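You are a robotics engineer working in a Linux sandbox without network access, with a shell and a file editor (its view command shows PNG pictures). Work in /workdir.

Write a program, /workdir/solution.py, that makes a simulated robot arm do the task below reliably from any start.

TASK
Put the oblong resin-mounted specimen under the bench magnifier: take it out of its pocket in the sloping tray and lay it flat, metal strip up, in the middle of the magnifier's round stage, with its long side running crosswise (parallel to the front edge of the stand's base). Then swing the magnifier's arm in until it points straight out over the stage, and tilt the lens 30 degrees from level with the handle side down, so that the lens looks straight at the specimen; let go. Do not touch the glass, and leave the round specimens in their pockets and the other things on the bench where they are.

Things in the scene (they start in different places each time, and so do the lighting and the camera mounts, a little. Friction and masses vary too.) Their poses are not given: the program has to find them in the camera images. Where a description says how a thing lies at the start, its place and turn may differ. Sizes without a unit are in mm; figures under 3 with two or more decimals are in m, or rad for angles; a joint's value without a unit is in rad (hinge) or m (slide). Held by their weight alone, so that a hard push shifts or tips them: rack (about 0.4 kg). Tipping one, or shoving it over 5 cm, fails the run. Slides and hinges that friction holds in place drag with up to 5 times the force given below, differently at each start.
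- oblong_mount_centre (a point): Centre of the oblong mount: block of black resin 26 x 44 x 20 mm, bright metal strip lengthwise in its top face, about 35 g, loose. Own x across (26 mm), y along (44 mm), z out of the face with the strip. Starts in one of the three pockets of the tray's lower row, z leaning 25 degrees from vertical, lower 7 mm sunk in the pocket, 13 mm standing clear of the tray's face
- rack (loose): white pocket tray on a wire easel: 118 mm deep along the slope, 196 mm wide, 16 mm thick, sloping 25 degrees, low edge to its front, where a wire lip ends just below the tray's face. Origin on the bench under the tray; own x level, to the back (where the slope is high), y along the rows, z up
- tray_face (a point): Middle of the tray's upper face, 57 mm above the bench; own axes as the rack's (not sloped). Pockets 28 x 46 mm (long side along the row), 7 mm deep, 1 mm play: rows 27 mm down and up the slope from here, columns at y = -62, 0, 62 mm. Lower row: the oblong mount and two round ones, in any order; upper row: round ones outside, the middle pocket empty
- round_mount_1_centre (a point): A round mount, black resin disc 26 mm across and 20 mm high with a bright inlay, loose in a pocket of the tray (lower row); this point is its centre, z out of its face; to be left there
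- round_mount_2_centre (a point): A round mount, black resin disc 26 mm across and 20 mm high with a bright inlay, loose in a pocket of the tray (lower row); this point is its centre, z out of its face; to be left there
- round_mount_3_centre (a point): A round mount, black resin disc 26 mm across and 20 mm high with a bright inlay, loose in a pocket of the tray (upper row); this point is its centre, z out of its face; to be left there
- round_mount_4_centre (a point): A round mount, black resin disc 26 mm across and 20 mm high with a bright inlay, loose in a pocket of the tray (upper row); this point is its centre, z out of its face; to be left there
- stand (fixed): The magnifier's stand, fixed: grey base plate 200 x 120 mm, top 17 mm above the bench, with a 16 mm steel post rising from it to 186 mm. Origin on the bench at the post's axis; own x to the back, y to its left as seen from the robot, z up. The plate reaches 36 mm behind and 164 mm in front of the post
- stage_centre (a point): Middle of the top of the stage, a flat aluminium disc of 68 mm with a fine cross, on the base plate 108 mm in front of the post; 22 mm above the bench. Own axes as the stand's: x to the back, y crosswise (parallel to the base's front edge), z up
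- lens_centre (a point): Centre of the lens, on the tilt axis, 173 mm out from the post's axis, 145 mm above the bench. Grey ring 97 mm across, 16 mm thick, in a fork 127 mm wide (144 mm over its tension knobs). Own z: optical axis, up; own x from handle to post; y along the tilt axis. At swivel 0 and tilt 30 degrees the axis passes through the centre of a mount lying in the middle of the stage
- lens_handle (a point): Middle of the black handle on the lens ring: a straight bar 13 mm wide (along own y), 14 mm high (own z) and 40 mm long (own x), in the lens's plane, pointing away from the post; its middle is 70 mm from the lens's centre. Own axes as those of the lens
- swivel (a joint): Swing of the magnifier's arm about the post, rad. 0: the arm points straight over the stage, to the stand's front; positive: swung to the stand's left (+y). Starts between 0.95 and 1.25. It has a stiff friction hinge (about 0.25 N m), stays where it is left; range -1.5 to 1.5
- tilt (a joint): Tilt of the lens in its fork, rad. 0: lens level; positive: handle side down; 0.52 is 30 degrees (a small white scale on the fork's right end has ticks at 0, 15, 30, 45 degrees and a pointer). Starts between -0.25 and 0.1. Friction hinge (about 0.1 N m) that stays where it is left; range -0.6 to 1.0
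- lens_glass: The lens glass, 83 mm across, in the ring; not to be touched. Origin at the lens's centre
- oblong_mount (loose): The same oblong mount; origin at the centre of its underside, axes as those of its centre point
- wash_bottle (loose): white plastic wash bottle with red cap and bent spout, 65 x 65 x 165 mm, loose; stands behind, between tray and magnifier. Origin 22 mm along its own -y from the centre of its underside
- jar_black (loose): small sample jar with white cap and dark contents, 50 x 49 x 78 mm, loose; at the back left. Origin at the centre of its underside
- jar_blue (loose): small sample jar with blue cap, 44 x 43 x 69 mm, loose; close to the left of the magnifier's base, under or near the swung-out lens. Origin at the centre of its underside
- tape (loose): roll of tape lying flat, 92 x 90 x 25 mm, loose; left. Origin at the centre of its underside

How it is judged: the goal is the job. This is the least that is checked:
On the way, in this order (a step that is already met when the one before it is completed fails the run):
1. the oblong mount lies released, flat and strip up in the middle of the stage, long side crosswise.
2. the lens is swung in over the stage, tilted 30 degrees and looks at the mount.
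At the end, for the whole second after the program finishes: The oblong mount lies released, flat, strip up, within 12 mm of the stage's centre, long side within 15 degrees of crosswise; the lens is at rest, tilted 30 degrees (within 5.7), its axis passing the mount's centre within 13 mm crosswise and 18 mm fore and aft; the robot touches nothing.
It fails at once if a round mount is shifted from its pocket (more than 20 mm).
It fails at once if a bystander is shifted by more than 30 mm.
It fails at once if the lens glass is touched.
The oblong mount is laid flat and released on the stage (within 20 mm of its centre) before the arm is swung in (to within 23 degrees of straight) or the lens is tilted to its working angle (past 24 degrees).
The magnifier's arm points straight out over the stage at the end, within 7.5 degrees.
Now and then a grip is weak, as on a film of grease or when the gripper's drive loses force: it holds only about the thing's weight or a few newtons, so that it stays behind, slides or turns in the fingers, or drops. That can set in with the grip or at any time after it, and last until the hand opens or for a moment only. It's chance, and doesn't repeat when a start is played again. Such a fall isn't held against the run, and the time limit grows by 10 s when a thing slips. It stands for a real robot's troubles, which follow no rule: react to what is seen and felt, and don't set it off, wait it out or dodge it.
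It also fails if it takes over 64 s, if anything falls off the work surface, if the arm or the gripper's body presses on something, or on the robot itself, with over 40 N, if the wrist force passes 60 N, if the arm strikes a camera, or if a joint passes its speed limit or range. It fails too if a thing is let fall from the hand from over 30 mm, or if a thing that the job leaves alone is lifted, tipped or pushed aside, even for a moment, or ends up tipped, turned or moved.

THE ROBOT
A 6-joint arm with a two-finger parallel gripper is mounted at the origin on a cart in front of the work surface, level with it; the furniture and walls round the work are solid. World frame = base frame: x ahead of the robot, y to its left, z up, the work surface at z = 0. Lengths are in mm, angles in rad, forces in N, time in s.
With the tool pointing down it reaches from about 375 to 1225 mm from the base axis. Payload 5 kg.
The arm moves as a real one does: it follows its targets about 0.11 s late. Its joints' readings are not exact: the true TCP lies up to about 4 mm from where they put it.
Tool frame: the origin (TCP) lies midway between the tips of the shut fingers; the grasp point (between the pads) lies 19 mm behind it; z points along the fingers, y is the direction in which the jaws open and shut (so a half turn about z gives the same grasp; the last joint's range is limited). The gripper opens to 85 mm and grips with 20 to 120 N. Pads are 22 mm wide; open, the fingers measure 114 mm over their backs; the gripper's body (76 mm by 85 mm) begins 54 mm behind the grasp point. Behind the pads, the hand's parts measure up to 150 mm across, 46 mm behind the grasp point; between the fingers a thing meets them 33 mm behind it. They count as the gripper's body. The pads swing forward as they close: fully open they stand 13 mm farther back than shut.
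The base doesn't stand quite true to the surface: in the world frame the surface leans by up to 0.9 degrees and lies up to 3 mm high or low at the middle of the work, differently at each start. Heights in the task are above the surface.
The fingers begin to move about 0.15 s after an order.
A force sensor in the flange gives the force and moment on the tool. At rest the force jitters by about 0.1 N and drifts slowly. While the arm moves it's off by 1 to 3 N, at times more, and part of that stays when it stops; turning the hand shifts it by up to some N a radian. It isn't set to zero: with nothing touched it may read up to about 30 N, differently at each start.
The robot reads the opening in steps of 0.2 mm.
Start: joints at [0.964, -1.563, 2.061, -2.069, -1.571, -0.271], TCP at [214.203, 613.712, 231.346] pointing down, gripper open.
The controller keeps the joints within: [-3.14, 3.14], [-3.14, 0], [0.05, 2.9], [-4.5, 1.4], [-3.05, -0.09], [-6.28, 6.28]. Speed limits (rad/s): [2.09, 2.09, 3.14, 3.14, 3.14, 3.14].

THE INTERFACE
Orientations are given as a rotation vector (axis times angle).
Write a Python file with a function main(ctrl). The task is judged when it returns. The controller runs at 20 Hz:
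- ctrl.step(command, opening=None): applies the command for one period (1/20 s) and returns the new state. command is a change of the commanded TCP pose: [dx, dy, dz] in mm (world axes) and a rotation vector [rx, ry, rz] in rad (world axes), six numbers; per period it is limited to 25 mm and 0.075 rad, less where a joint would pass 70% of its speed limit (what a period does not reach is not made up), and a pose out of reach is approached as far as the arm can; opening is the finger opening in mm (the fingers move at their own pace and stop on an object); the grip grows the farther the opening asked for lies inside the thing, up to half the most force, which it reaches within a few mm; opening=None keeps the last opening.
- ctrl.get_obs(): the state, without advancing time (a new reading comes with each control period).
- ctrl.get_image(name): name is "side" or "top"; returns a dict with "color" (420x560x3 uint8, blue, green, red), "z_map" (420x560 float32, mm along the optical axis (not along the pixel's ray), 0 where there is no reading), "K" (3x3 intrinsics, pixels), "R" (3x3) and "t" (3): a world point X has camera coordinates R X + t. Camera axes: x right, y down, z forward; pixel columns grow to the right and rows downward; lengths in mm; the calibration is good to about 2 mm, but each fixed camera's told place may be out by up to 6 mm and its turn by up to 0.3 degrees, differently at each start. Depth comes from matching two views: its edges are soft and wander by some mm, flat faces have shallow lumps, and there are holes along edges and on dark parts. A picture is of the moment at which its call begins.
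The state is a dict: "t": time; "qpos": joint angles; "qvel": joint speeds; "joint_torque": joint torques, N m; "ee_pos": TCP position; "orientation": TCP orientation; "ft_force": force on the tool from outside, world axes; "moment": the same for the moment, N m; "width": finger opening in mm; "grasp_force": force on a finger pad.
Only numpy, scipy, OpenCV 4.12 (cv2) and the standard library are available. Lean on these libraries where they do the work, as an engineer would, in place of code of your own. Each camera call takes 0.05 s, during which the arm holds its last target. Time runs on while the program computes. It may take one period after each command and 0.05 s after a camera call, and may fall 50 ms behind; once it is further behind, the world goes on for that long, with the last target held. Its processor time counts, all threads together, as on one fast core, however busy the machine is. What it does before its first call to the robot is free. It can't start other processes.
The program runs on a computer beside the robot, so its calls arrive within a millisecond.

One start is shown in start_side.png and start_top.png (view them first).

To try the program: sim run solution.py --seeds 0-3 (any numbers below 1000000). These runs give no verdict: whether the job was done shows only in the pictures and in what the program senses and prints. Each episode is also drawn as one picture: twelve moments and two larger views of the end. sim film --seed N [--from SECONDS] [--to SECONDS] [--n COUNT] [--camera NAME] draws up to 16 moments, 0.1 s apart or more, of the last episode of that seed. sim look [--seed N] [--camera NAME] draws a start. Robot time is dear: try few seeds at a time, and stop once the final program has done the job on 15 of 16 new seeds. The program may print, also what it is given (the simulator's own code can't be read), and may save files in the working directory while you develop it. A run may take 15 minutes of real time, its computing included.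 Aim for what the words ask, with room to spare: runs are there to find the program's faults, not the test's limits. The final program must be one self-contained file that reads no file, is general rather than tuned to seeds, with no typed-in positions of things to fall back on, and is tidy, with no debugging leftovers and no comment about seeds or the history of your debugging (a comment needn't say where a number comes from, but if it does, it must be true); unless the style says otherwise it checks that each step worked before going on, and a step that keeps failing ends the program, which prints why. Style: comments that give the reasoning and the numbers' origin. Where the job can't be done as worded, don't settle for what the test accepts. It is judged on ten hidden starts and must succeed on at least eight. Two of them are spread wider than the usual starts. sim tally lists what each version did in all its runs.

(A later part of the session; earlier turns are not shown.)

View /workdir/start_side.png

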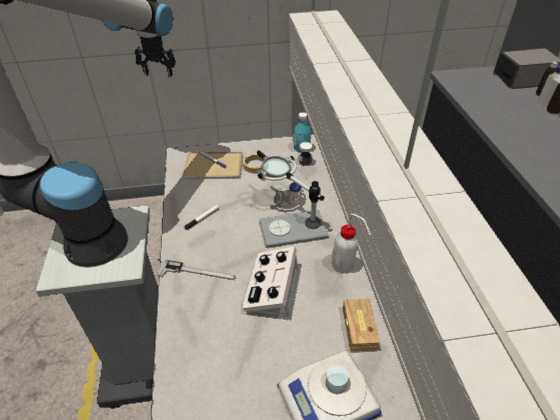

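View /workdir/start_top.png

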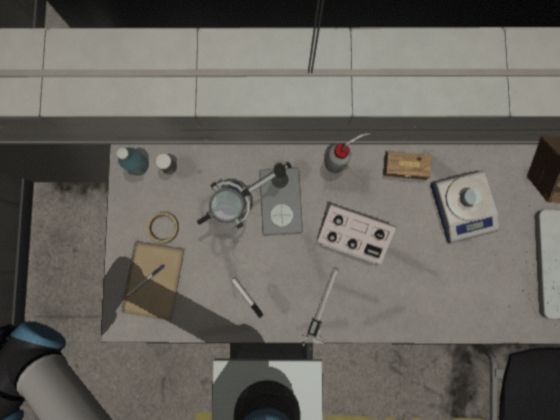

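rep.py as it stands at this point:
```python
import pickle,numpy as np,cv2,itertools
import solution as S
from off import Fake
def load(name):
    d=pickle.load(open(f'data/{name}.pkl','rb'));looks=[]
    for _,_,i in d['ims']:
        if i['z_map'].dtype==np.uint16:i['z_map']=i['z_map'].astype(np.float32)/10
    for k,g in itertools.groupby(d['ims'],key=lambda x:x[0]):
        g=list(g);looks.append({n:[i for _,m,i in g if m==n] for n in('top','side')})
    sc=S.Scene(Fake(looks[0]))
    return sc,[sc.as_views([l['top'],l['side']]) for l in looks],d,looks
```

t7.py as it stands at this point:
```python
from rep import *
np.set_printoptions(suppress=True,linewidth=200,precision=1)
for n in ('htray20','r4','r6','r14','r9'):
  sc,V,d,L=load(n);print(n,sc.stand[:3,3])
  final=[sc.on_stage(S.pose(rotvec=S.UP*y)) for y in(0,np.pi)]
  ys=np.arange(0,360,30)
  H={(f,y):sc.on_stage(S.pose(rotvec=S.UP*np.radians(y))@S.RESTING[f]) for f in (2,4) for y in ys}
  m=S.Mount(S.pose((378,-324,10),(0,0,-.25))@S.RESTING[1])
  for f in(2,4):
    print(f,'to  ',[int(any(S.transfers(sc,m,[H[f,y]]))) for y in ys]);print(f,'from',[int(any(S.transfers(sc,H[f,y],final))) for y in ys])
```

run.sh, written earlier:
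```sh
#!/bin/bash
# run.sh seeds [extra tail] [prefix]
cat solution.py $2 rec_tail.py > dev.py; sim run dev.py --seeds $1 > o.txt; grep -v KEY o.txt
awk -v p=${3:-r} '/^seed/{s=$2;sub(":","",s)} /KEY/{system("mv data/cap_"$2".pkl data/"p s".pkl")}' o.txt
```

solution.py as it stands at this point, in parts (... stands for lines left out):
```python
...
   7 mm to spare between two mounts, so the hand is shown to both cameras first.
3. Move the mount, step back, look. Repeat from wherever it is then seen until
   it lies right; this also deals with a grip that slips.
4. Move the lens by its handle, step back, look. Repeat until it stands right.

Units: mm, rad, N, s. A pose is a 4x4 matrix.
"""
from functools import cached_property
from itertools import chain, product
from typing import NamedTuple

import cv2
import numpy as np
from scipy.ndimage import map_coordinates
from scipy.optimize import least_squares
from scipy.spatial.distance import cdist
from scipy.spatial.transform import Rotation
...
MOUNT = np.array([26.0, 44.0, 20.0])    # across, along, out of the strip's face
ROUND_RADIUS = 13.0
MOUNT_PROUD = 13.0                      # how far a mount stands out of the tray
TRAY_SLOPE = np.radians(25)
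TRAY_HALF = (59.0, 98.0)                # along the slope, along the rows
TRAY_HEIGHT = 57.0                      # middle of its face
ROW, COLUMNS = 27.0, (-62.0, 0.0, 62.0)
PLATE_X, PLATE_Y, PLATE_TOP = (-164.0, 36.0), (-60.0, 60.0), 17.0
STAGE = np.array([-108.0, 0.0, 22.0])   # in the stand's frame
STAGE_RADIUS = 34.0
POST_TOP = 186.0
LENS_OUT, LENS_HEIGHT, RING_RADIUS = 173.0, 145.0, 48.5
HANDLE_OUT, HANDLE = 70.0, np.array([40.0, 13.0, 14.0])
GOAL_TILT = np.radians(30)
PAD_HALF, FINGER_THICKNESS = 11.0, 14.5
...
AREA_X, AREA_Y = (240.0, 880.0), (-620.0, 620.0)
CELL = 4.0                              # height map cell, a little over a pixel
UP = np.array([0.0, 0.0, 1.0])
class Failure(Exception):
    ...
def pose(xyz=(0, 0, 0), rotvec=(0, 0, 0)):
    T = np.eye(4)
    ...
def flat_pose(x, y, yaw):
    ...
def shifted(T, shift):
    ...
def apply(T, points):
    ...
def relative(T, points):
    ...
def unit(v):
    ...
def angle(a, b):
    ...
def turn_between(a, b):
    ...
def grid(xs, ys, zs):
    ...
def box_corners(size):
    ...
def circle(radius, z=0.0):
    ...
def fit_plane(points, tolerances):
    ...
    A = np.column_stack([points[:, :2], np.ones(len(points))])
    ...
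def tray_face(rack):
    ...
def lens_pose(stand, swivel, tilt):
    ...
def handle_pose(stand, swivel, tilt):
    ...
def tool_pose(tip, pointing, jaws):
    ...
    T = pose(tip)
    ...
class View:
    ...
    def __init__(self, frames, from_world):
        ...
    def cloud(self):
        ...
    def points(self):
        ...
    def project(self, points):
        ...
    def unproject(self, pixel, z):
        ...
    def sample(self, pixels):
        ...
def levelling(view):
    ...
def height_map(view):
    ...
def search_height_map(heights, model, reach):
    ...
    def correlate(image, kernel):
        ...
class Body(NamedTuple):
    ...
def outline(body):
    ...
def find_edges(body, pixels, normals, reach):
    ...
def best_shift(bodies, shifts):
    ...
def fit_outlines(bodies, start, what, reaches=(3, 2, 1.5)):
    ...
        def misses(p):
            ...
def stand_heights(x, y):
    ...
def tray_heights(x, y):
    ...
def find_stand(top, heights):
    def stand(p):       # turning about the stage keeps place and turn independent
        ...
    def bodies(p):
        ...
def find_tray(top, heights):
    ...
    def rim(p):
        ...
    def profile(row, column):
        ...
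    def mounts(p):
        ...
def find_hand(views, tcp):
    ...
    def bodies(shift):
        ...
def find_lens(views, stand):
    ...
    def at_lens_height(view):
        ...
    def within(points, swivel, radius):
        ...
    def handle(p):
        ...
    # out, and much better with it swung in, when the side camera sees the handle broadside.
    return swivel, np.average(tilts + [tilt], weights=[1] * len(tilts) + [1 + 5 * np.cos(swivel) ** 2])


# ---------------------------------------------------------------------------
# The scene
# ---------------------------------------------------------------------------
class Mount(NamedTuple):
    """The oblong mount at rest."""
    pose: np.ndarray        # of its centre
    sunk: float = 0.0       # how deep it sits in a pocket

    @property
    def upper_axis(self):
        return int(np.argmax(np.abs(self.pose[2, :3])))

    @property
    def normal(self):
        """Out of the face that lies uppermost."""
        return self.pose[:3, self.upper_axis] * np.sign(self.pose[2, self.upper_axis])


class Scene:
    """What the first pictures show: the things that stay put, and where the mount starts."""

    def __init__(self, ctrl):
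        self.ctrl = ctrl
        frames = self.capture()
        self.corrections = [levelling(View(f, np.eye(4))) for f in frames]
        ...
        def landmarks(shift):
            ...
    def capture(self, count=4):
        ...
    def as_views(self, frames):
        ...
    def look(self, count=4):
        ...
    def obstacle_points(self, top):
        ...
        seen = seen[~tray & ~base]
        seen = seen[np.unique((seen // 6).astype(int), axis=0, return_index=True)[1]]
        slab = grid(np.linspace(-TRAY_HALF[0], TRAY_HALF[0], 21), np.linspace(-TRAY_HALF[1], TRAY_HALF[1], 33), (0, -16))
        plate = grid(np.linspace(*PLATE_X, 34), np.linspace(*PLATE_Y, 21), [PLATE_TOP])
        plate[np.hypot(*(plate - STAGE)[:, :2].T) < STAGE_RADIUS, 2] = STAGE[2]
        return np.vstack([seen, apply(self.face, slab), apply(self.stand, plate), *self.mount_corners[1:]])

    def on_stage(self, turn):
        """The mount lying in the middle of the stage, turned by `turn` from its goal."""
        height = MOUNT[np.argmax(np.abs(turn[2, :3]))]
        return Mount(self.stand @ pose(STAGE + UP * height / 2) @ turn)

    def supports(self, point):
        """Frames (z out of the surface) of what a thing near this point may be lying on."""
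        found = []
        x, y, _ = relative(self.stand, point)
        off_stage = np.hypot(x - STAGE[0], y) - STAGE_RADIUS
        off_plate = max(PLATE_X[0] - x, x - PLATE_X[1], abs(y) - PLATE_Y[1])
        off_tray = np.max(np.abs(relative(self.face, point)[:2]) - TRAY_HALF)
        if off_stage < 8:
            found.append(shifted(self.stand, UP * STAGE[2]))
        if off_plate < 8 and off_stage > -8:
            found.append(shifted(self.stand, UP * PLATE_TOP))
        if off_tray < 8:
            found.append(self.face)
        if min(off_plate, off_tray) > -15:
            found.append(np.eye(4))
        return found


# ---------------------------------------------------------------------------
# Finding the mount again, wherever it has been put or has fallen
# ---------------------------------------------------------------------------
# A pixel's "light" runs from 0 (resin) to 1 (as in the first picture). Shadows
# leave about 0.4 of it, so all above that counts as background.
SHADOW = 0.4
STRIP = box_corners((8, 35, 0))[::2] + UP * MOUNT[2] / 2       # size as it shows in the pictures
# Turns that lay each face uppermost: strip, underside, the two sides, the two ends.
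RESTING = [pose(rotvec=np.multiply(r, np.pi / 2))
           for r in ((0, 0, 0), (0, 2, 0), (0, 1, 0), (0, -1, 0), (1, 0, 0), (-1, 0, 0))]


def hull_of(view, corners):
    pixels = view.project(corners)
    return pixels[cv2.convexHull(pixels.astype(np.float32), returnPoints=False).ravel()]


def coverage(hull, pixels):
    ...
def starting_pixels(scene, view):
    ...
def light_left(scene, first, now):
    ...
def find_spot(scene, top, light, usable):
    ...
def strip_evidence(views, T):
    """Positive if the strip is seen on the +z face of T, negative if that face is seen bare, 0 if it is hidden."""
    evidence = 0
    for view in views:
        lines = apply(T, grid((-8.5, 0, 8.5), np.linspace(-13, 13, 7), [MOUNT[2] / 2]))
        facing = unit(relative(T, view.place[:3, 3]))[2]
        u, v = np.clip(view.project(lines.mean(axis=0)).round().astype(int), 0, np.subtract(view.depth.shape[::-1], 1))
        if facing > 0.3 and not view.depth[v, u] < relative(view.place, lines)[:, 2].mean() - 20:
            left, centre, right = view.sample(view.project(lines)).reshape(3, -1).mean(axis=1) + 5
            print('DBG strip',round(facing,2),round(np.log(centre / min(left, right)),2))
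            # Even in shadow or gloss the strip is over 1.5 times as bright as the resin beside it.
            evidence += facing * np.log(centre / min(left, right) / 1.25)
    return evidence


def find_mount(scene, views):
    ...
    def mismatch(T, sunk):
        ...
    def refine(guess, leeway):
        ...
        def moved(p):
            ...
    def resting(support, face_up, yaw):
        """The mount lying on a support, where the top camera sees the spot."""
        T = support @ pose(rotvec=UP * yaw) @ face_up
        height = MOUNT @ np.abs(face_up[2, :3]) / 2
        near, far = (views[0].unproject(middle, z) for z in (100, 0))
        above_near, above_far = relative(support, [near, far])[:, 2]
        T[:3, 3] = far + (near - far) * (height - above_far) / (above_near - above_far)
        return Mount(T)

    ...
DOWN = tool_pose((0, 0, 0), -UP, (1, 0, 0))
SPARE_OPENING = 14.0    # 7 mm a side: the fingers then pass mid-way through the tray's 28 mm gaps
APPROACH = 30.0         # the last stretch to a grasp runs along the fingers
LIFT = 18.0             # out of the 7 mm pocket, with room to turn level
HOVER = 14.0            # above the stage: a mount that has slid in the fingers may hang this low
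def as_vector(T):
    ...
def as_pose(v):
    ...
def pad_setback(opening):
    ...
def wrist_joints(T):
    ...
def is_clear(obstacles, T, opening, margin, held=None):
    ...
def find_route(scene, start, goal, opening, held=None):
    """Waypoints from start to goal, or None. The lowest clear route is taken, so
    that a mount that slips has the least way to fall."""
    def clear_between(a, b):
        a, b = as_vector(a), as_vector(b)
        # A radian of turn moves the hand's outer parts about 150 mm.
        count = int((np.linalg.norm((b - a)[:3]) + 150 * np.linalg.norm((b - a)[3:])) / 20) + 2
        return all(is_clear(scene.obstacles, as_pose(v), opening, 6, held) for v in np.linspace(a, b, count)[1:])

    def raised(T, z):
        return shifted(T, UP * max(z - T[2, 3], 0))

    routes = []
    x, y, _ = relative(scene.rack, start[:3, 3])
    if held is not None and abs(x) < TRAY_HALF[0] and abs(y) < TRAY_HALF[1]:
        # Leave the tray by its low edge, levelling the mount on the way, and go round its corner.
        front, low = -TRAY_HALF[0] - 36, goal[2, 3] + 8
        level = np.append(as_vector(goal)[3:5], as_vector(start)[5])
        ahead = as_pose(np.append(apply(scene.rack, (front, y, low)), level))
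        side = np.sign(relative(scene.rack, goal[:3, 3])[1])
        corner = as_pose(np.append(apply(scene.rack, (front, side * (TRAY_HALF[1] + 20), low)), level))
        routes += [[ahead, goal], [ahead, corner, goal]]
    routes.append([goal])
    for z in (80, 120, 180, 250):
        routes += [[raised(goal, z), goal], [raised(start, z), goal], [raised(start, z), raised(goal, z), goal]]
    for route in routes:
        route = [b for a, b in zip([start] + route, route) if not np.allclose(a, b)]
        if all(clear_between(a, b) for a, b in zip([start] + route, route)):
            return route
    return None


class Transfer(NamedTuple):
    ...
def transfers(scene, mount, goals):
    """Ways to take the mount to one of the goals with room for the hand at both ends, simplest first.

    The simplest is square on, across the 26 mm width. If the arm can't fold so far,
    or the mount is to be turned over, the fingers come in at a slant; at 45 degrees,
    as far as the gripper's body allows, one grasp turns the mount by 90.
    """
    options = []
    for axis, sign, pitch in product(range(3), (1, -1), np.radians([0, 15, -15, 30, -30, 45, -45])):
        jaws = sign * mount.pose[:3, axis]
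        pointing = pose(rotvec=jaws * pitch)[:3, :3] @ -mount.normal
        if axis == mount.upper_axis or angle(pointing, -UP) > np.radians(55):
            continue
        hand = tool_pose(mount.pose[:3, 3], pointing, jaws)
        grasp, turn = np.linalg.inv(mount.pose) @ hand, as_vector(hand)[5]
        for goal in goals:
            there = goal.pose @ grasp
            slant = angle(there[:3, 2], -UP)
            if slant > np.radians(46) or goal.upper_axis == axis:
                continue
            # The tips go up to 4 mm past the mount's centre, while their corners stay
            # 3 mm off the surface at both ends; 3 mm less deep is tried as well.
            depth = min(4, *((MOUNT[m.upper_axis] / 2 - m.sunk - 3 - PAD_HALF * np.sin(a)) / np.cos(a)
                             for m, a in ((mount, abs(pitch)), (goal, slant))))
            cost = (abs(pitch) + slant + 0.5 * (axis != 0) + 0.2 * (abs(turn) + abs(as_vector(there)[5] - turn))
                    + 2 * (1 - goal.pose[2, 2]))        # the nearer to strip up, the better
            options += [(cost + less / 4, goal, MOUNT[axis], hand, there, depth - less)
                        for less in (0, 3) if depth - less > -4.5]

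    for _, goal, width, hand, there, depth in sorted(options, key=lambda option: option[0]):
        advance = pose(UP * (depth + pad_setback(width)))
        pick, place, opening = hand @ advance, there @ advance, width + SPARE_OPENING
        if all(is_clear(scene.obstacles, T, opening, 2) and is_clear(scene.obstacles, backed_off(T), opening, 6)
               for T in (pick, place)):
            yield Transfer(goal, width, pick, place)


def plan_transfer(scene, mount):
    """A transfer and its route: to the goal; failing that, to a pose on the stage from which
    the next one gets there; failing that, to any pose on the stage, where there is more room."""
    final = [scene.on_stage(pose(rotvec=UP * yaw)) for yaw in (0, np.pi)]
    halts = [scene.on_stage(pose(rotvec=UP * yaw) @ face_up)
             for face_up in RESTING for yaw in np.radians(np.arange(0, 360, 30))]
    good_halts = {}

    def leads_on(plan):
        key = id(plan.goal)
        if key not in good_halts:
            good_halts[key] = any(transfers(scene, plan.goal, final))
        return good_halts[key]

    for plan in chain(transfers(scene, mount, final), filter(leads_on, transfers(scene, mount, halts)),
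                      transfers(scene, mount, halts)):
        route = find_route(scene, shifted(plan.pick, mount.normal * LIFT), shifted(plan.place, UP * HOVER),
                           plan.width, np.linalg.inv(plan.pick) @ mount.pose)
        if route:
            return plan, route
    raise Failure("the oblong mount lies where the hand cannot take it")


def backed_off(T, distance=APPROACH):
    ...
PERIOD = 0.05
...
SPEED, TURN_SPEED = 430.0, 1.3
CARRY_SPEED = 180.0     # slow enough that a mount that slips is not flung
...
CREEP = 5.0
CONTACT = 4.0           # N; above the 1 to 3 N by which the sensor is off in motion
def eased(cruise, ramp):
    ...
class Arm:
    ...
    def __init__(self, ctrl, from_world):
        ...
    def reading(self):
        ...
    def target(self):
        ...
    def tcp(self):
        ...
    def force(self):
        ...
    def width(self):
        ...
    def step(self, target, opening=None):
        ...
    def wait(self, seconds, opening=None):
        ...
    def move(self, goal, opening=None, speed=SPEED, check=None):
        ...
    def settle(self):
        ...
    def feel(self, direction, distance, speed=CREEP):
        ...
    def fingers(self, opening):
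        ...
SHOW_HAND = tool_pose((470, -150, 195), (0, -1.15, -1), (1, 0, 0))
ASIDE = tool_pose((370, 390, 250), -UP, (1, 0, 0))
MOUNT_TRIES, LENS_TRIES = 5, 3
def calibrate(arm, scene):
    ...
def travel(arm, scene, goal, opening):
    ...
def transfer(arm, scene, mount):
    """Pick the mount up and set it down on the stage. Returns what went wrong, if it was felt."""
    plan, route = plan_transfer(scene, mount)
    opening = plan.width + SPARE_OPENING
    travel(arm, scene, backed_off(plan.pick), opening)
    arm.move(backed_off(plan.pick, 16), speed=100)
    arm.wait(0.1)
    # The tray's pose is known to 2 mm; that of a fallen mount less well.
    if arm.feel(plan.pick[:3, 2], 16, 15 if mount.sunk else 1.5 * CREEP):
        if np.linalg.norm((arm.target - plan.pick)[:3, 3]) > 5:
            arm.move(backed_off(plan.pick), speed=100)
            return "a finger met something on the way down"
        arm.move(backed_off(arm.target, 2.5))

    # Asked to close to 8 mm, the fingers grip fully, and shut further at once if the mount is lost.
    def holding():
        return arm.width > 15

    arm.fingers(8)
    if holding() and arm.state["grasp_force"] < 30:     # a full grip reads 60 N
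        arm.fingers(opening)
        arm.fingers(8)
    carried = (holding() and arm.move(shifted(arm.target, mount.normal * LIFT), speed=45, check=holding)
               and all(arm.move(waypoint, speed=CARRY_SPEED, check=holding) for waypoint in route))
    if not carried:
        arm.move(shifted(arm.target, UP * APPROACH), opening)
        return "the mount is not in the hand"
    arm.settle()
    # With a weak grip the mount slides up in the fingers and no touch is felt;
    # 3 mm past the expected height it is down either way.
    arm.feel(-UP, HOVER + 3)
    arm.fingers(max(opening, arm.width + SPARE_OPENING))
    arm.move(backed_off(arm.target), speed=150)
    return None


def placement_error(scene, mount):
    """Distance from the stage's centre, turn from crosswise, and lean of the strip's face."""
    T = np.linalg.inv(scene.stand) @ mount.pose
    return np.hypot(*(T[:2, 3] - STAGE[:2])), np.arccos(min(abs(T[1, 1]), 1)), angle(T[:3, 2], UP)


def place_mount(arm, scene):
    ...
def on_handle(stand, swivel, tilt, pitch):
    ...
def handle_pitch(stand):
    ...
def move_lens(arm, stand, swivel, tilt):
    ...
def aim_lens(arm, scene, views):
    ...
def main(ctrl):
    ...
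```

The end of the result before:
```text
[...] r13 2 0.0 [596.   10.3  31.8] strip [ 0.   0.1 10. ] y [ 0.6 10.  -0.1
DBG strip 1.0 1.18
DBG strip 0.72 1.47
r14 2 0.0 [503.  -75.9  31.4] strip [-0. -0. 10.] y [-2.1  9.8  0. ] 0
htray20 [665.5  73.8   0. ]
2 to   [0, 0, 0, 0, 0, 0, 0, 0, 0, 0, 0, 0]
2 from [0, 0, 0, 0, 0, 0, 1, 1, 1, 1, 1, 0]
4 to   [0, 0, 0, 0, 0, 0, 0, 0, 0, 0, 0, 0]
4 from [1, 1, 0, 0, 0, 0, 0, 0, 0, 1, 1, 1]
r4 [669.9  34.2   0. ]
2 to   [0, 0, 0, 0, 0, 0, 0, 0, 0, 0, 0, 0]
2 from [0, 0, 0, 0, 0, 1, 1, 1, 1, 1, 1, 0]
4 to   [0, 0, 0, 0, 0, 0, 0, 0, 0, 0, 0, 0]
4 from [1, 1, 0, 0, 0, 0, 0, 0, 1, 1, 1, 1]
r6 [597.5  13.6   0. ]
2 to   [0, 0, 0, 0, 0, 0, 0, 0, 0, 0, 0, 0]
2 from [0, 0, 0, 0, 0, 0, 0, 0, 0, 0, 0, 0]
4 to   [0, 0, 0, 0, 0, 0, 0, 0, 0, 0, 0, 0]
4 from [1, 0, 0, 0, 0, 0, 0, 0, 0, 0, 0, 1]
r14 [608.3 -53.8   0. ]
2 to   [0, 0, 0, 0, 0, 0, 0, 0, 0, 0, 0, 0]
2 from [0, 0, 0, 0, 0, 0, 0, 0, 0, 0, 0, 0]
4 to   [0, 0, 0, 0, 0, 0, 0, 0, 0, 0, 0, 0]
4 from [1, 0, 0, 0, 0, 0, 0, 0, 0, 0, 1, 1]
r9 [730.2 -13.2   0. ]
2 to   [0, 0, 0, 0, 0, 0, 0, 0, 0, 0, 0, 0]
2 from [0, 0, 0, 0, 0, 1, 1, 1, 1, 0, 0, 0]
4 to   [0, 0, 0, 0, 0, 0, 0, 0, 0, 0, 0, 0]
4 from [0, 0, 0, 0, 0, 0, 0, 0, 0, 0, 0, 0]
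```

```bash
cd /workdir; python3 - <<'E'
s=open('solution.py').read()
s=s.replace("            print('DBG strip',round(facing,2),round(np.log(centre / min(left, right)),2))\n","")
s=s.replace("Even in shadow or gloss the strip is over 1.5 times as bright as the resin beside it.","Even in shadow or gloss the strip showed 1.6 times as bright as the resin beside it.")
a=s.index("    def on_stage(self");b=s.index("    def supports")
s=s[:a]+'''    @property
    def stage(self):
        return self.stand @ pose(STAGE)

    @cached_property
    def free_spot(self):
        """The place on the bench, in easy reach, with most room for a hand that leans by 45 degrees."""
        spots, points = grid(range(420, 620, 20), range(-440, 300, 20), [0]), self.obstacles[::4]
        return pose(spots[np.argmax((cdist(spots[:, :2], points[:, :2]) - points[:, 2]).min(axis=1))])

'''+s[b:]
s=s.replace('''class Scene:''','''def laid_on(place, yaw, face_up):
    """The mount lying at a place (z out of the surface); `face_up` is one of RESTING."""
    height = MOUNT @ np.abs(face_up[2, :3])
    return Mount(place @ pose(UP * height / 2, UP * yaw) @ face_up)


class Scene:''')
r='''# Turns that lay each face uppermost: strip, underside, the two sides, the two ends.
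RESTING = [pose(rotvec=np.multiply(r, np.pi / 2))
           for r in ((0, 0, 0), (0, 2, 0), (0, 1, 0), (0, -1, 0), (1, 0, 0), (-1, 0, 0))]
'''
s=s.replace(r,"").replace("class Mount(NamedTuple):",r+"\n\nclass Mount(NamedTuple):")
a=s.index("def plan_transfer");b=s.index("    good_halts")
s=s[:a]+'''def plan_transfer(scene, mount):
    """A transfer and its route: to the goal; failing that, to a halt from which the next
    one gets there; failing that, to the halt that brings the strip nearest to the top."""
    final = [laid_on(scene.stage, yaw, RESTING[0]) for yaw in (0, np.pi)]
    halts = [laid_on(*way) for way in product((scene.stage, scene.free_spot),
                                              np.radians(np.arange(0, 360, 30)), RESTING)]
'''+s[b:]
s=s.replace("+ 2 * (1 - goal.pose[2, 2]))        # the nearer to strip up, the better","+ 4 * (1 - goal.pose[2, 2]))        # nearer to strip up outweighs the rest")
s=s.replace('''    for _, goal, width, hand, there, depth in sorted(''','''    @cache
    def has_room(key, opening):
        T = np.frombuffer(key).reshape(4, 4)
        return is_clear(scene.obstacles, T, opening, 2) and is_clear(scene.obstacles, backed_off(T), opening, 6)

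    for _, goal, width, hand, there, depth in sorted(''')
s=s.replace('''        if all(is_clear(scene.obstacles, T, opening, 2) and is_clear(scene.obstacles, backed_off(T), opening, 6)
               for T in (pick, place)):''','''        if all(has_room(T.round(6).tobytes(), opening) for T in (pick, place)):''')
s=s.replace("from functools import cached_property","from functools import cache, cached_property")
s=s.replace('''    for plan in chain(transfers(scene, mount, final), filter(leads_on, transfers(scene, mount, halts)),
                      transfers(scene, mount, halts)):''','''    first_pass, second_pass = tee(transfers(scene, mount, halts))
    for plan in chain(transfers(scene, mount, final), filter(leads_on, first_pass), second_pass):''').replace("import chain, product","import chain, product, tee")
s=s.replace('''        T = support @ pose(rotvec=UP * yaw) @ face_up
        height = MOUNT @ np.abs(face_up[2, :3]) / 2
        near, far = (views[0].unproject(middle, z) for z in (100, 0))
        above_near, above_far = relative(support, [near, far])[:, 2]
''','''        T = laid_on(support, yaw, face_up).pose
        near, far = (views[0].unproject(middle, z) for z in (100, 0))
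        height, above_near, above_far = relative(support, [T[:3, 3], near, far])[:, 2]
''')
s=s.replace('''    T = np.linalg.inv(scene.stand) @ mount.pose
    return np.hypot(*(T[:2, 3] - STAGE[:2])),''','''    T = np.linalg.inv(scene.stage) @ mount.pose
    return np.hypot(*T[:2, 3]),''')
s=s.replace("set it down on the stage. Returns","set it down. Returns")
open('solution.py','w').write(s)
E
cat > t7.py <<'E'
from rep import *
import time
np.set_printoptions(suppress=True,linewidth=200,precision=1)
rng=np.random.default_rng(0)
for n in ['htray20','hside21']+['r%d'%i for i in range(15)]:
  sc,V,d,L=load(n);out=[]
  y=S.relative(sc.rack,sc.start.pose[:3,3])[1]
  for f,x in((0,-85),(0,-110),(2,-100),(3,-100),(1,-125),(4,-100)):
    m=S.laid_on(sc.rack@S.pose((x,y,0)),rng.normal(0,.25),S.RESTING[f]);t=time.process_time();k=0
    try:
        while k<6:
            p,r=S.plan_transfer(sc,m)
            if S.find_route(sc,S.ASIDE,S.backed_off(p.pick),p.width+14) is None: k='noway';break
            if S.find_route(sc,S.backed_off(p.place),S.ASIDE,40) is None: k='noback';break
            m=p.goal;k+=1;e=S.placement_error(sc,m)
            if max(e)<.01:break
    except S.Failure:k='X%d'%k
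    out.append('%s(%.1f)'%(k,time.process_time()-t))
  print(n,sc.free_spot[:2,3],out)
E
OMP_NUM_THREADS=1 python3 t7.py
```

```text
htray20 [420. -60.] ['1(0.1)', '1(0.1)', '2(0.2)', '2(0.2)', '2(0.3)', '2(0.2)']
hside21 [ 420. -380.] ['X0(0.2)', 'X0(0.1)', 'X0(0.1)', 'X0(0.1)', 'X0(0.1)', '2(0.2)']
r0 [420. -20.] ['X0(0.1)', '1(0.0)', '2(0.2)', '2(0.2)', '2(0.2)', '2(0.2)']
r1 [ 420. -120.] ['1(0.1)', '1(0.1)', '3(1.8)', '3(1.6)', '2(0.2)', '2(0.2)']
r2 [ 420. -100.] ['1(0.1)', '1(0.1)', '3(1.5)', '6(5.5)', '4(1.9)', '2(0.3)']
r3 [ 420. -440.] ['1(0.1)', '1(0.1)', '3(2.1)', '2(0.3)', '3(1.3)', '2(0.2)']
r4 [420. -80.] ['1(0.1)', '1(0.1)', '2(0.2)', '1(0.2)', '2(0.2)', '2(0.3)']
r5 [420.   0.] ['1(0.1)', '1(0.1)', '2(0.2)', '2(0.2)', 'X0(0.1)', '2(0.2)']
r6 [ 420. -440.] ['1(0.1)', '1(0.1)', '3(2.1)', '3(1.5)', '3(1.4)', '2(0.3)']
r7 [ 420. -100.] ['1(0.1)', '1(0.1)', 'noway(1.1)', '6(6.9)', '4(2.8)', '1(0.1)']
r8 [ 460. -160.] ['1(0.1)', '1(0.1)', '2(0.3)', '2(0.5)', '3(1.8)', '1(0.2)']
r9 [440. -80.] ['X0(0.2)', '1(0.1)', '2(0.2)', '2(0.3)', '3(1.2)', '3(2.3)']
r10 [ 420. -440.] ['1(0.1)', '1(0.1)', '3(2.8)', '2(0.4)', '2(0.3)', '2(0.3)']
r11 [420. -80.] ['1(0.1)', '1(0.1)', '2(0.2)', '1(0.1)', '2(0.3)', '2(0.2)']
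r12 [420. -20.] ['X0(0.2)', 'X0(0.2)', '2(0.2)', '2(0.3)', '2(0.3)', '2(0.3)']
r13 [ 420. -440.] ['1(0.1)', '1(0.1)', '2(0.3)', '2(0.4)', '3(1.5)', '2(0.2)']
r14 [ 420. -440.] ['1(0.1)', '1(0.1)', '3(2.1)', '3(2.3)', '2(0.5)', '2(0.4)']
```

```bash
cd /workdir; python3 - <<'E'
s=open('solution.py').read()
a=s.index("def plan_transfer");b=s.index("        route = find_route(scene, shifted(plan.pick")
s=s[:a]+'''def plan_transfer(scene, mount):
    """A transfer and its route. Best is straight to the goal, then to a halt from which the
    goal can be reached, then a turn that brings the strip higher, then a halt for such a turn."""
    final = [laid_on(scene.stage, yaw, RESTING[0]) for yaw in (0, np.pi)]
    halts = [laid_on(*way) for way in product((scene.stage, scene.free_spot),
                                              np.radians(np.arange(0, 360, 30)), RESTING)]
    higher = [halt for halt in halts if halt.pose[2, 2] > mount.pose[2, 2] + 0.5]

    def via_halt(goals):
        leads_on = {}
        for plan in transfers(scene, mount, halts):
            key = id(plan.goal)
            if key not in leads_on:
                leads_on[key] = any(transfers(scene, plan.goal, goals))
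            if leads_on[key]:
                yield plan

    for plan in chain(transfers(scene, mount, final), via_halt(final),
                      transfers(scene, mount, higher), via_halt(higher)):
'''+s[b:]
s=s.replace("import chain, product, tee","import chain, product")
s=s.replace("3 mm less deep is tried as well.","shallower grips are tried as well.").replace("for less in (0, 3) if","for less in (0, 3, 6) if")
s=s.replace('''            cost = (abs(pitch) + slant + 0.5 * (axis != 0) + 0.2 * (abs(turn) + abs(as_vector(there)[5] - turn))
                    + 4 * (1 - goal.pose[2, 2]))        # nearer to strip up outweighs the rest
''','''            cost = abs(pitch) + slant + 0.5 * (axis != 0) + 0.2 * (abs(turn) + abs(as_vector(there)[5] - turn))
''')
open('solution.py','w').write(s)
E
OMP_NUM_THREADS=1 python3 t7.py; python3 - <<'E'
from rep import *
sc,V,d,L=load('r0');p=sc.obstacles;p=p[(p[:,0]<420)&(abs(p[:,1]+170)<60)&(p[:,0]>300)];print(len(p),np.percentile(p[:,2],[10,50,90]),p.mean(0))
E
```

```text
htray20 [420. -60.] ['1(0.1)', '1(0.1)', '2(0.3)', '2(0.3)', '2(0.8)', '2(0.3)']
hside21 [ 420. -380.] ['X0(0.4)', 'X0(0.3)', 'X0(0.3)', 'X0(0.3)', 'X0(0.3)', '2(0.3)']
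r0 [420. -20.] ['1(0.1)', '1(0.1)', '2(0.2)', '2(0.2)', '2(1.0)', '2(0.4)']
r1 [ 420. -120.] ['1(0.2)', '1(0.1)', '3(2.7)', '3(2.3)', '2(0.9)', '2(0.3)']
r2 [ 420. -100.] ['1(0.1)', '1(0.1)', 'noway(2.5)', '3(2.2)', '4(3.1)', '2(0.3)']
r3 [ 420. -440.] ['1(0.1)', '1(0.1)', '3(2.6)', '2(0.9)', '3(2.5)', '2(0.3)']
r4 [420. -80.] ['1(0.1)', '1(0.1)', '2(0.2)', '1(0.2)', '2(0.7)', '2(0.3)']
r5 [420.   0.] ['1(0.1)', '1(0.1)', '2(0.2)', '2(0.2)', '3(1.3)', '2(0.2)']
r6 [ 420. -440.] ['1(0.1)', '1(0.1)', '3(2.4)', '3(2.3)', '3(2.3)', '2(0.3)']
r7 [ 420. -100.] ['1(0.1)', '1(0.1)', 'noway(2.1)', '3(2.4)', '4(4.4)', '1(0.1)']
r8 [ 460. -160.] ['1(0.1)', '1(0.1)', '2(0.3)', '2(0.3)', '3(3.0)', '1(0.2)']
r9 [440. -80.] ['1(0.1)', '1(0.1)', '2(0.2)', '2(0.2)', '3(2.3)', '3(3.2)']
r10 [ 420. -440.] ['1(0.1)', '1(0.1)', '3(3.6)', '2(1.1)', '2(0.9)', '2(0.4)']
r11 [420. -80.] ['1(0.1)', '1(0.1)', '2(0.2)', '1(0.1)', '2(1.7)', '2(0.2)']
r12 [420. -20.] ['1(0.1)', '1(0.1)', '2(0.2)', '2(0.3)', '2(0.4)', '2(0.2)']
r13 [ 420. -440.] ['1(0.1)', '1(0.1)', '2(0.3)', '2(0.4)', '3(2.4)', '2(0.2)']
r14 [ 420. -440.] ['1(0.1)', '1(0.1)', '3(2.5)', '3(2.4)', '2(0.9)', '2(0.4)']
50 [ 7.2   8.08 32.07] [ 356.18 -177.55   10.91]
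```

```bash
cd /workdir; python3 - <<'E'
s=open('solution.py').read()
s=s.replace('''    def raised(T, z):
        return shifted(T, UP * max(z - T[2, 3], 0))
''','''    def raised(T, z):
        return shifted(T, UP * max(z - T[2, 3], 0))

    def upright(T):
        return as_pose(as_vector(T) * (1, 1, 1, 0, 0, 1))
''')
s=s.replace('''        level = np.append(as_vector(goal)[3:5], as_vector(start)[5])
''','''        level = np.append(as_vector(goal)[3:5], as_vector(start)[5])
''')
s=s.replace('''    for route in routes:
''','''    # Near the base a leaning hand folds the arm too far, so it may have to travel upright.
    for z in (120, 250):
        over_start, over_goal = upright(raised(start, z)), upright(raised(goal, z))
        routes += [[over_goal, goal], [over_start, goal], [over_start, over_goal, goal]]
    for route in routes:
''')
open('solution.py','w').write(s)
E
OMP_NUM_THREADS=1 python3 t7.py | grep no
h(){ echo "$2 $3" > scen.txt; ./run.sh $1 h_tail.py h$2; }; h 20 tray 15; h 21 side 90; h 24 stay 0; h 25 rim 12
```

```text
r2 [ 420. -100.] ['1(0.1)', '1(0.1)', 'noway(2.2)', '3(1.9)', '4(2.8)', '2(0.3)']
r7 [ 420. -100.] ['1(0.1)', '1(0.1)', 'noway(2.3)', '3(2.7)', '4(6.4)', '1(0.1)']
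seed 20: ran (59.56 s, 1.76 s of it while the program computed)
  peaks (forces smoothed over 0.04 s; joint_speed as a share of its limit): {'wrist_N': 15.09, 'joint_speed': 0.7}
  printed:
    9.0 s: HARNESS tray
    DBG mount [10.5, 16.1, 40.2, 42.3, 41.5, 59.5, 45.5, 46.5, 58.4, 67.3, 61.5, 69.6] [ 378. -326.    8.]
    11.4 s: mount 431.5 mm from the stage's centre, 17 deg from crosswise, strip 180 deg from up
    DBG from [ 378. -324.   10.] strip [ 0.01  0.   -1.  ] long [-0.25 -0.97 -0.  ] 0.0
    DBG plan 26.0 [ 377.21 -325.59   11.78    0.76   -0.2    -0.25] [420.   -57.96  24.04  -0.79   0.     0.  ] 2 [ 0. -1.  0.]
    DBG mount [35.3, 45.4, 35.0, 45.5, 117.9, 68.6, 113.0, 63.0, 159.0, 63.2, 195.2, 93.5] [421. -55.  30.]
    29.1 s: mount 185.9 mm from the stage's centre, 88 deg from crosswise, strip 92 deg from up
    DBG from [420. -56.  22.] strip [-0.1  -0.99 -0.03] long [ 0.01 -0.03  1.  ] 0.0
    DBG plan 26.0 [419.66 -55.93  21.93   0.81  -0.07  -0.1 ] [557.59  68.7   31.92   0.78   0.04  -3.09] 2 [0. 0. 1.]
    DBG mount [28.8, 38.3, 43.8, 57.0, 74.3, 63.8, 80.4, 62.7, 87.9, 110.9, 91.8, 121.6] [558.  72.  30.]
    46.8 s: mount 2.3 mm from the stage's centre, 1 deg from crosswise, strip 2 deg from up
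    DBG tilts [-8.9 -5.2] -4.6
    DBG give [ 0.6 -0.2 -0.2] 10.0
    DBG tilts [26.4 26.8] 28.3
    57.7 s: swivel 0.4 deg, tilt 27.9 deg
    Done.
seed 20 drawn, picture: /workdir/pics/film_47_20.png
1 run
seed 21: ran (63.06 s, 1.96 s of it while the program computed)
  peaks (forces smoothed over 0.04 s; joint_speed as a share of its limit): {'wrist_N': 20.04, 'joint_speed': 0.64}
  printed:
    12.5 s: HARNESS side
    DBG mount [10.1, 16.2, 10.8, 15.7, 20.3, 18.7, 43.4, 50.8, 49.9, 71.6, 50.1, 71.6] [410.  -7.  14.]
    14.3 s: mount 127.6 mm from the stage's centre, 89 deg from crosswise, strip 90 deg from up
    DBG from [409.  -7.  13.] strip [-0.09 -1.    0.  ] long [-1.    0.09  0.  ] 0.0
    DBG plan 44.0 [408.87  -5.41  11.23   0.78  -0.07  -0.09] [ 420.   -381.69    8.31   -0.79    0.     -0.  ] 2 [0. 0. 1.]
    DBG mount [15.6, 22.9, 48.0, 65.4, 75.6, 82.3, 83.9, 91.1, 104.7, 143.2, 108.0, 151.3] [ 422. -376.    8.]
    32.5 s: mount 433.0 mm from the stage's centre, 84 deg from crosswise, strip 1 deg from up
    DBG from [ 421. -375.   10.] strip [-0.01 -0.01  1.  ] long [-1.    0.01 -0.01] 0.0
    DBG plan 26.0 [ 421.46 -374.85    4.87    0.01   -0.01    1.56] [524.99  45.48  26.78   0.     0.     3.04] 1 [0. 0. 1.]
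    DBG mount [13.5, 20.2, 19.0, 27.4, 39.8, 30.1, 43.1, 54.1, 43.8, 56.0, 43.0, 40.4] [526.  47.  31.]
    50.4 s: mount 3.5 mm from the stage's centre, 0 deg from crosswise, strip 0 deg from up
    DBG tilts [-0.2  2.8] 0.8
    DBG give [-0.3  0.1  0.2] 10.0
    DBG tilts [31.6 33. ] 31.1
    61.4 s: swivel 0.3 deg, tilt 31.4 deg
    Done.
    WEAK (7.8, 3.9) (42.6, 3.1) (53.6, 37.0)
seed 21 drawn, picture: /workdir/pics/film_48_21.png
1 run
seed 24: ran (38.7 s, 1.05 s of it while the program computed)
  peaks (forces smoothed over 0.04 s; joint_speed as a share of its limit): {'wrist_N': 16.84, 'joint_speed': 0.6}
  printed:
    8.7 s: HARNESS stay
    DBG mount [39.8, 31.1, 67.1, 63.5, 87.2, 71.0, 88.8, 70.5, 113.8, 160.6, 114.7, 161.3, 9.7] [ 502. -312.   49.]
    11.2 s: mount 235.2 mm from the stage's centre, 58 deg from crosswise, strip 25 deg from up
    DBG from [ 502. -312.   48.] strip [-0.25  0.35  0.9 ] long [0.82 0.57 0.01] 7.0
    DBG plan 26.0 [ 502.65 -312.83   46.92   -0.36   -0.26   -0.97] [535.41 -79.56  30.78  -0.    -0.     0.05] 2 [0. 0. 1.]
    DBG mount [7.0, 10.5, 22.9, 32.4, 42.6, 37.3, 46.0, 45.0, 46.9, 46.1, 46.6, 58.6] [535. -79.  31.]
    25.9 s: mount 2.0 mm from the stage's centre, 1 deg from crosswise, strip 1 deg from up
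    DBG tilts [5.8 5.5] 4.1
    DBG give [-0.3  0.1  0.2] 10.0
    DBG tilts [30.8 30.1] 29.0
    37.0 s: swivel 0.3 deg, tilt 29.4 deg
    Done.
seed 24 drawn, picture: /workdir/pics/film_49_24.png
1 run
seed 25: stopped at 64.00 s: out of time (64.0 s, 4.45 s of it while the program computed)
  peaks (forces smoothed over 0.04 s; joint_speed as a share of its limit): {'wrist_N': 11.82, 'joint_speed': 0.63}
  printed:
    9.1 s: HARNESS rim
    DBG mount [10.4, 13.4, 13.6, 16.8, 29.1, 25.9, 44.1, 55.2, 45.4, 57.4, 56.9, 65.7] [ 478. -234.   14.]
    11.2 s: mount 277.4 mm from the stage's centre, 4 deg from crosswise, strip 92 deg from up
    DBG from [ 478. -233.   13.] strip [ 1.   -0.07 -0.03] long [0.07 1.   0.  ] 0.0
    DBG plan 20.0 [ 477.64 -232.99    8.19    0.      0.03   -0.07] [ 420.   -420.      8.28   -0.     -0.      0.  ] 1 [1. 0. 0.]
    DBG mount [10.6, 14.6, 11.3, 15.6, 33.0, 38.2, 34.6, 43.2, 34.8, 44.6, 67.7, 87.2] [ 423. -421.   14.]
    27.7 s: mount 471.1 mm from the stage's centre, 2 deg from crosswise, strip 89 deg from up
    DBG from [ 422. -420.   13.] strip [ 1.   -0.04  0.02] long [ 0.04  1.   -0.  ] 0.0
    DBG plan 20.0 [ 421.85 -417.4    10.04    0.78   -0.04   -0.03] [ 420.   -422.73   19.27   -0.79   -0.     -0.  ] 1 [ 1. -0.  0.]
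    DBG mount [9.7, 15.5, 9.7, 15.4, 84.0, 31.7, 78.2, 31.7, 159.3, 68.8, 188.6, 104.4] [ 422. -418.   28.]
    44.2 s: mount 469.5 mm from the stage's centre, 90 deg from crosswise, strip 90 deg from up
    DBG from [ 421. -418.   22.] strip [ 1.   -0.08  0.01] long [-0.01  0.01  1.  ] 0.0
    DBG plan 26.0 [ 420.92 -418.4    21.89    0.06    0.78    1.49] [511.19  42.47  31.92   0.79  -0.01   3.13] 3 [0. 0. 1.]
    DBG mount [6.0, 10.2, 30.8, 44.1, 31.2, 15.2, 38.2, 39.3, 52.7, 39.8, 56.6, 64.6] [511.  41.  32.]
    63.2 s: mount 1.0 mm from the stage's centre, 0 deg from crosswise, strip 180 deg from up
    DBG from [511.  42.  32.] strip [-0.01 -0.   -1.  ] long [ 0.  1. -0.] 0.0
    DBG plan 26.0 [510.52  41.79  31.99   0.78   0.    -0.01] [ 420.   -420.08   21.92   -0.79    0.     -0.  ] 1 [-0. -1.  0.]
seed 25 drawn, picture: /workdir/pics/film_50_25.png
1 run
```

```bash
cd /workdir; python3 - <<'E'
from rep import *
np.set_printoptions(suppress=True,linewidth=200,precision=2)
sc,V,d,L=load('hrim25')
m=S.find_mount(sc,V[3]);final=[S.laid_on(sc.stage,y,S.RESTING[0]) for y in(0,np.pi)]
for mm in (m,S.laid_on(sc.free_spot,0,S.RESTING[2])):
  print(mm.pose[:3,2],[(S.as_vector(p.pick),S.as_vector(p.place)) for p in S.transfers(sc,mm,final)])
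rng=np.random.default_rng(0)
for n in('r2','r7'):
  sc,V,d,L=load(n);y=S.relative(sc.rack,sc.start.pose[:3,3])[1]
  for yaw in np.arange(-.5,.5,.125):
    m=S.laid_on(sc.rack@S.pose((-100,y,0)),yaw,S.RESTING[2])
    for k in range(3):
        p,r=S.plan_transfer(sc,m)
        if S.find_route(sc,S.ASIDE,S.backed_off(p.pick),p.width+14) is None: print(n,k,S.as_vector(p.pick),S.wrist_joints(S.backed_off(p.pick)));break
        m=p.goal
        if max(S.placement_error(sc,m))<.01:break
E
```

```text
DBG mount [10.6, 14.6, 11.3, 15.6, 33.1, 38.1, 34.5, 43.1, 34.7, 44.6, 67.8, 87.3] [ 423. -421.   14.]
[ 1.   -0.04  0.02] []
[1. 0. 0.] []
r2 1 [527.52   2.59  33.31   0.72   0.32   0.42] [[ 447.06 -297.4   336.38]
 [ 543.43 -152.53  336.38]
 [ 619.72 -203.27  258.88]]
r2 1 [527.52   2.59  33.31   0.72   0.32   0.42] [[ 447.06 -297.4   336.38]
 [ 543.43 -152.53  336.38]
 [ 619.72 -203.27  258.88]]
r2 1 [527.52   2.59  33.31   0.72   0.32   0.42] [[ 447.06 -297.4   336.38]
 [ 543.43 -152.53  336.38]
 [ 619.72 -203.27  258.88]]
r2 1 [527.52   2.59  33.31   0.72   0.32   0.42] [[ 447.06 -297.4   336.38]
 [ 543.43 -152.53  336.38]
 [ 619.72 -203.27  258.88]]
r2 1 [527.52   2.59  33.31   0.72   0.32   0.42] [[ 447.06 -297.4   336.38]
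 [ 543.43 -152.53  336.38]
 [ 619.72 -203.27  258.88]]
r7 1 [524.82  55.93  33.31   0.66   0.42   0.57] [[ 486.33 -247.88  337.26]
 [ 565.35  -92.85  337.26]
 [ 646.31 -134.12  258.88]]
r7 1 [524.82  55.93  33.31   0.66   0.42   0.57] [[ 486.33 -247.88  337.26]
 [ 565.35  -92.85  337.26]
 [ 646.31 -134.12  258.88]]
```

```bash
cd /workdir; python3 - <<'E'
import pickle,numpy as np
np.set_printoptions(suppress=True,linewidth=200,precision=2)
for n in('htray20','hside21','hstay24'):
  d=pickle.load(open(f'data/{n}.pkl','rb'));L=np.array([2.09,2.09,3.14,3.14,3.14,3.14])
  for c,op,o in d['log']:
    if (abs(o['qvel'])/L).max()>.62:print(n,round(o['t'],2),o['qvel']/L,o['ee_pos'],np.linalg.norm(c[:3]),o['qpos'][2])
  print(np.array([o['qpos'] for c,op,o in d['log']]).min(0),np.array([o['qpos'] for c,op,o in d['log']]).max(0))
E
```

```text
htray20 13.43 [-0.64 -0.27  0.17  0.03  0.15 -0.38] [372.01 244.32 199.68] 20.197040533676624 2.471770484646208
htray20 13.47 [-0.67 -0.25  0.15  0.06  0.15 -0.4 ] [372.07 224.9  194.18] 20.197040533676503 2.49654774545523
htray20 13.53 [-0.69 -0.23  0.14  0.08  0.15 -0.42] [372.12 205.61 188.69] 20.197040533676553 2.519073556654605
htray20 13.57 [-0.7  -0.2   0.12  0.1   0.14 -0.43] [372.18 186.6  183.27] 20.197040533676596 2.539105675672701
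htray20 13.62 [-0.7  -0.17  0.1   0.11  0.13 -0.43] [372.26 167.91 177.93] 20.197040533676546 2.5565915697936235
htray20 13.68 [-0.7  -0.14  0.09  0.13  0.12 -0.44] [372.37 149.44 172.66] 20.19704053367656 2.5716244637340213
htray20 13.72 [-0.7  -0.1   0.07  0.13  0.11 -0.45] [372.5  131.03 167.42] 20.197040533676596 2.5843518274093076
htray20 13.78 [-0.7  -0.05  0.06  0.13  0.1  -0.45] [372.65 112.5  162.14] 20.19704053367653 2.594892393471133
htray20 13.82 [-0.7   0.    0.05  0.13  0.09 -0.45] [372.81  93.67 156.75] 20.197040533676546 2.6033040450018214
htray20 13.88 [-0.68  0.06  0.03  0.12  0.08 -0.44] [373.04  74.5  151.43] 20.1970405336766 2.6093978384740573
htray20 13.93 [-0.65  0.12  0.02  0.1   0.06 -0.43] [373.17  55.24 145.95] 20.197040533676592 2.6134333079374628
htray20 30.59 [-0.63 -0.13  0.15  0.03  0.19 -0.4 ] [386.84 248.74 178.48] 18.35260201440985 2.492794688834677
htray20 30.64 [-0.64 -0.1   0.13  0.05  0.19 -0.41] [388.6  231.96 171.25] 18.352602014409875 2.5147325035559644
htray20 30.69 [-0.64 -0.07  0.12  0.07  0.18 -0.43] [390.34 215.2  164.01] 18.352602014409857 2.5343601421146866
htray20 30.74 [-0.64 -0.03  0.1   0.09  0.17 -0.44] [392.1  198.45 156.77] 18.352602014409854 2.551557942535396
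htray20 30.79 [-0.64  0.01  0.09  0.11  0.16 -0.44] [393.88 181.7  149.53] 18.35260201440988 2.566260762809013
htray20 30.84 [-0.63  0.05  0.07  0.11  0.14 -0.44] [395.67 164.96 142.29] 18.35260201440986 2.5783960304847473
[-1.31 -2.15  2.06 -2.98 -2.41 -3.54] [ 0.96 -1.29  2.76 -1.78 -0.94  0.84]
hside21 13.39 [ 0.63 -0.04 -0.08 -0.12 -0.15  0.47] [391.13 185.23 158.17] 18.271767870500952 2.535500459783434
hside21 13.44 [ 0.64  0.01 -0.1  -0.1  -0.17  0.46] [389.41 201.63 165.96] 18.27176787050095 2.5213344011343866
hside21 13.49 [ 0.64  0.05 -0.11 -0.09 -0.18  0.46] [387.69 218.04 173.73] 18.27176787050098 2.504583569383106
hside21 13.54 [ 0.64  0.08 -0.13 -0.07 -0.19  0.44] [385.98 234.45 181.55] 18.271767870500994 2.485308282082076
hside21 13.59 [ 0.63  0.11 -0.15 -0.04 -0.2   0.43] [384.29 250.87 189.37] 18.271767870501005 2.4635991535506254
hside21 16.52 [-0.62 -0.11  0.15  0.02  0.19 -0.4 ] [382.6  240.44 177.62] 18.127750348454136 2.4984815059708816
hside21 16.57 [-0.63 -0.08  0.14  0.05  0.18 -0.42] [383.94 224.41 169.25] 18.127750348454132 2.521166380389544
hside21 16.62 [-0.64 -0.05  0.12  0.06  0.17 -0.43] [385.28 208.4  160.86] 18.12775034845415 2.541580526778185
hside21 16.67 [-0.64 -0.    0.11  0.08  0.16 -0.44] [386.63 192.39 152.48] 18.127750348454132 2.5596361263133542
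hside21 16.72 [-0.63  0.04  0.09  0.09  0.15 -0.44] [387.99 176.39 144.07] 18.12775034845415 2.575258032312519
[-1.05 -2.29  2.06 -3.71 -2.4  -4.87] [ 0.96 -1.07  2.79 -1.79 -1.07  0.34]
[-0.96 -2.27  2.06 -3.18 -2.38 -4.12] [ 0.96 -1.36  2.76 -1.82 -1.26 -0.27]
```

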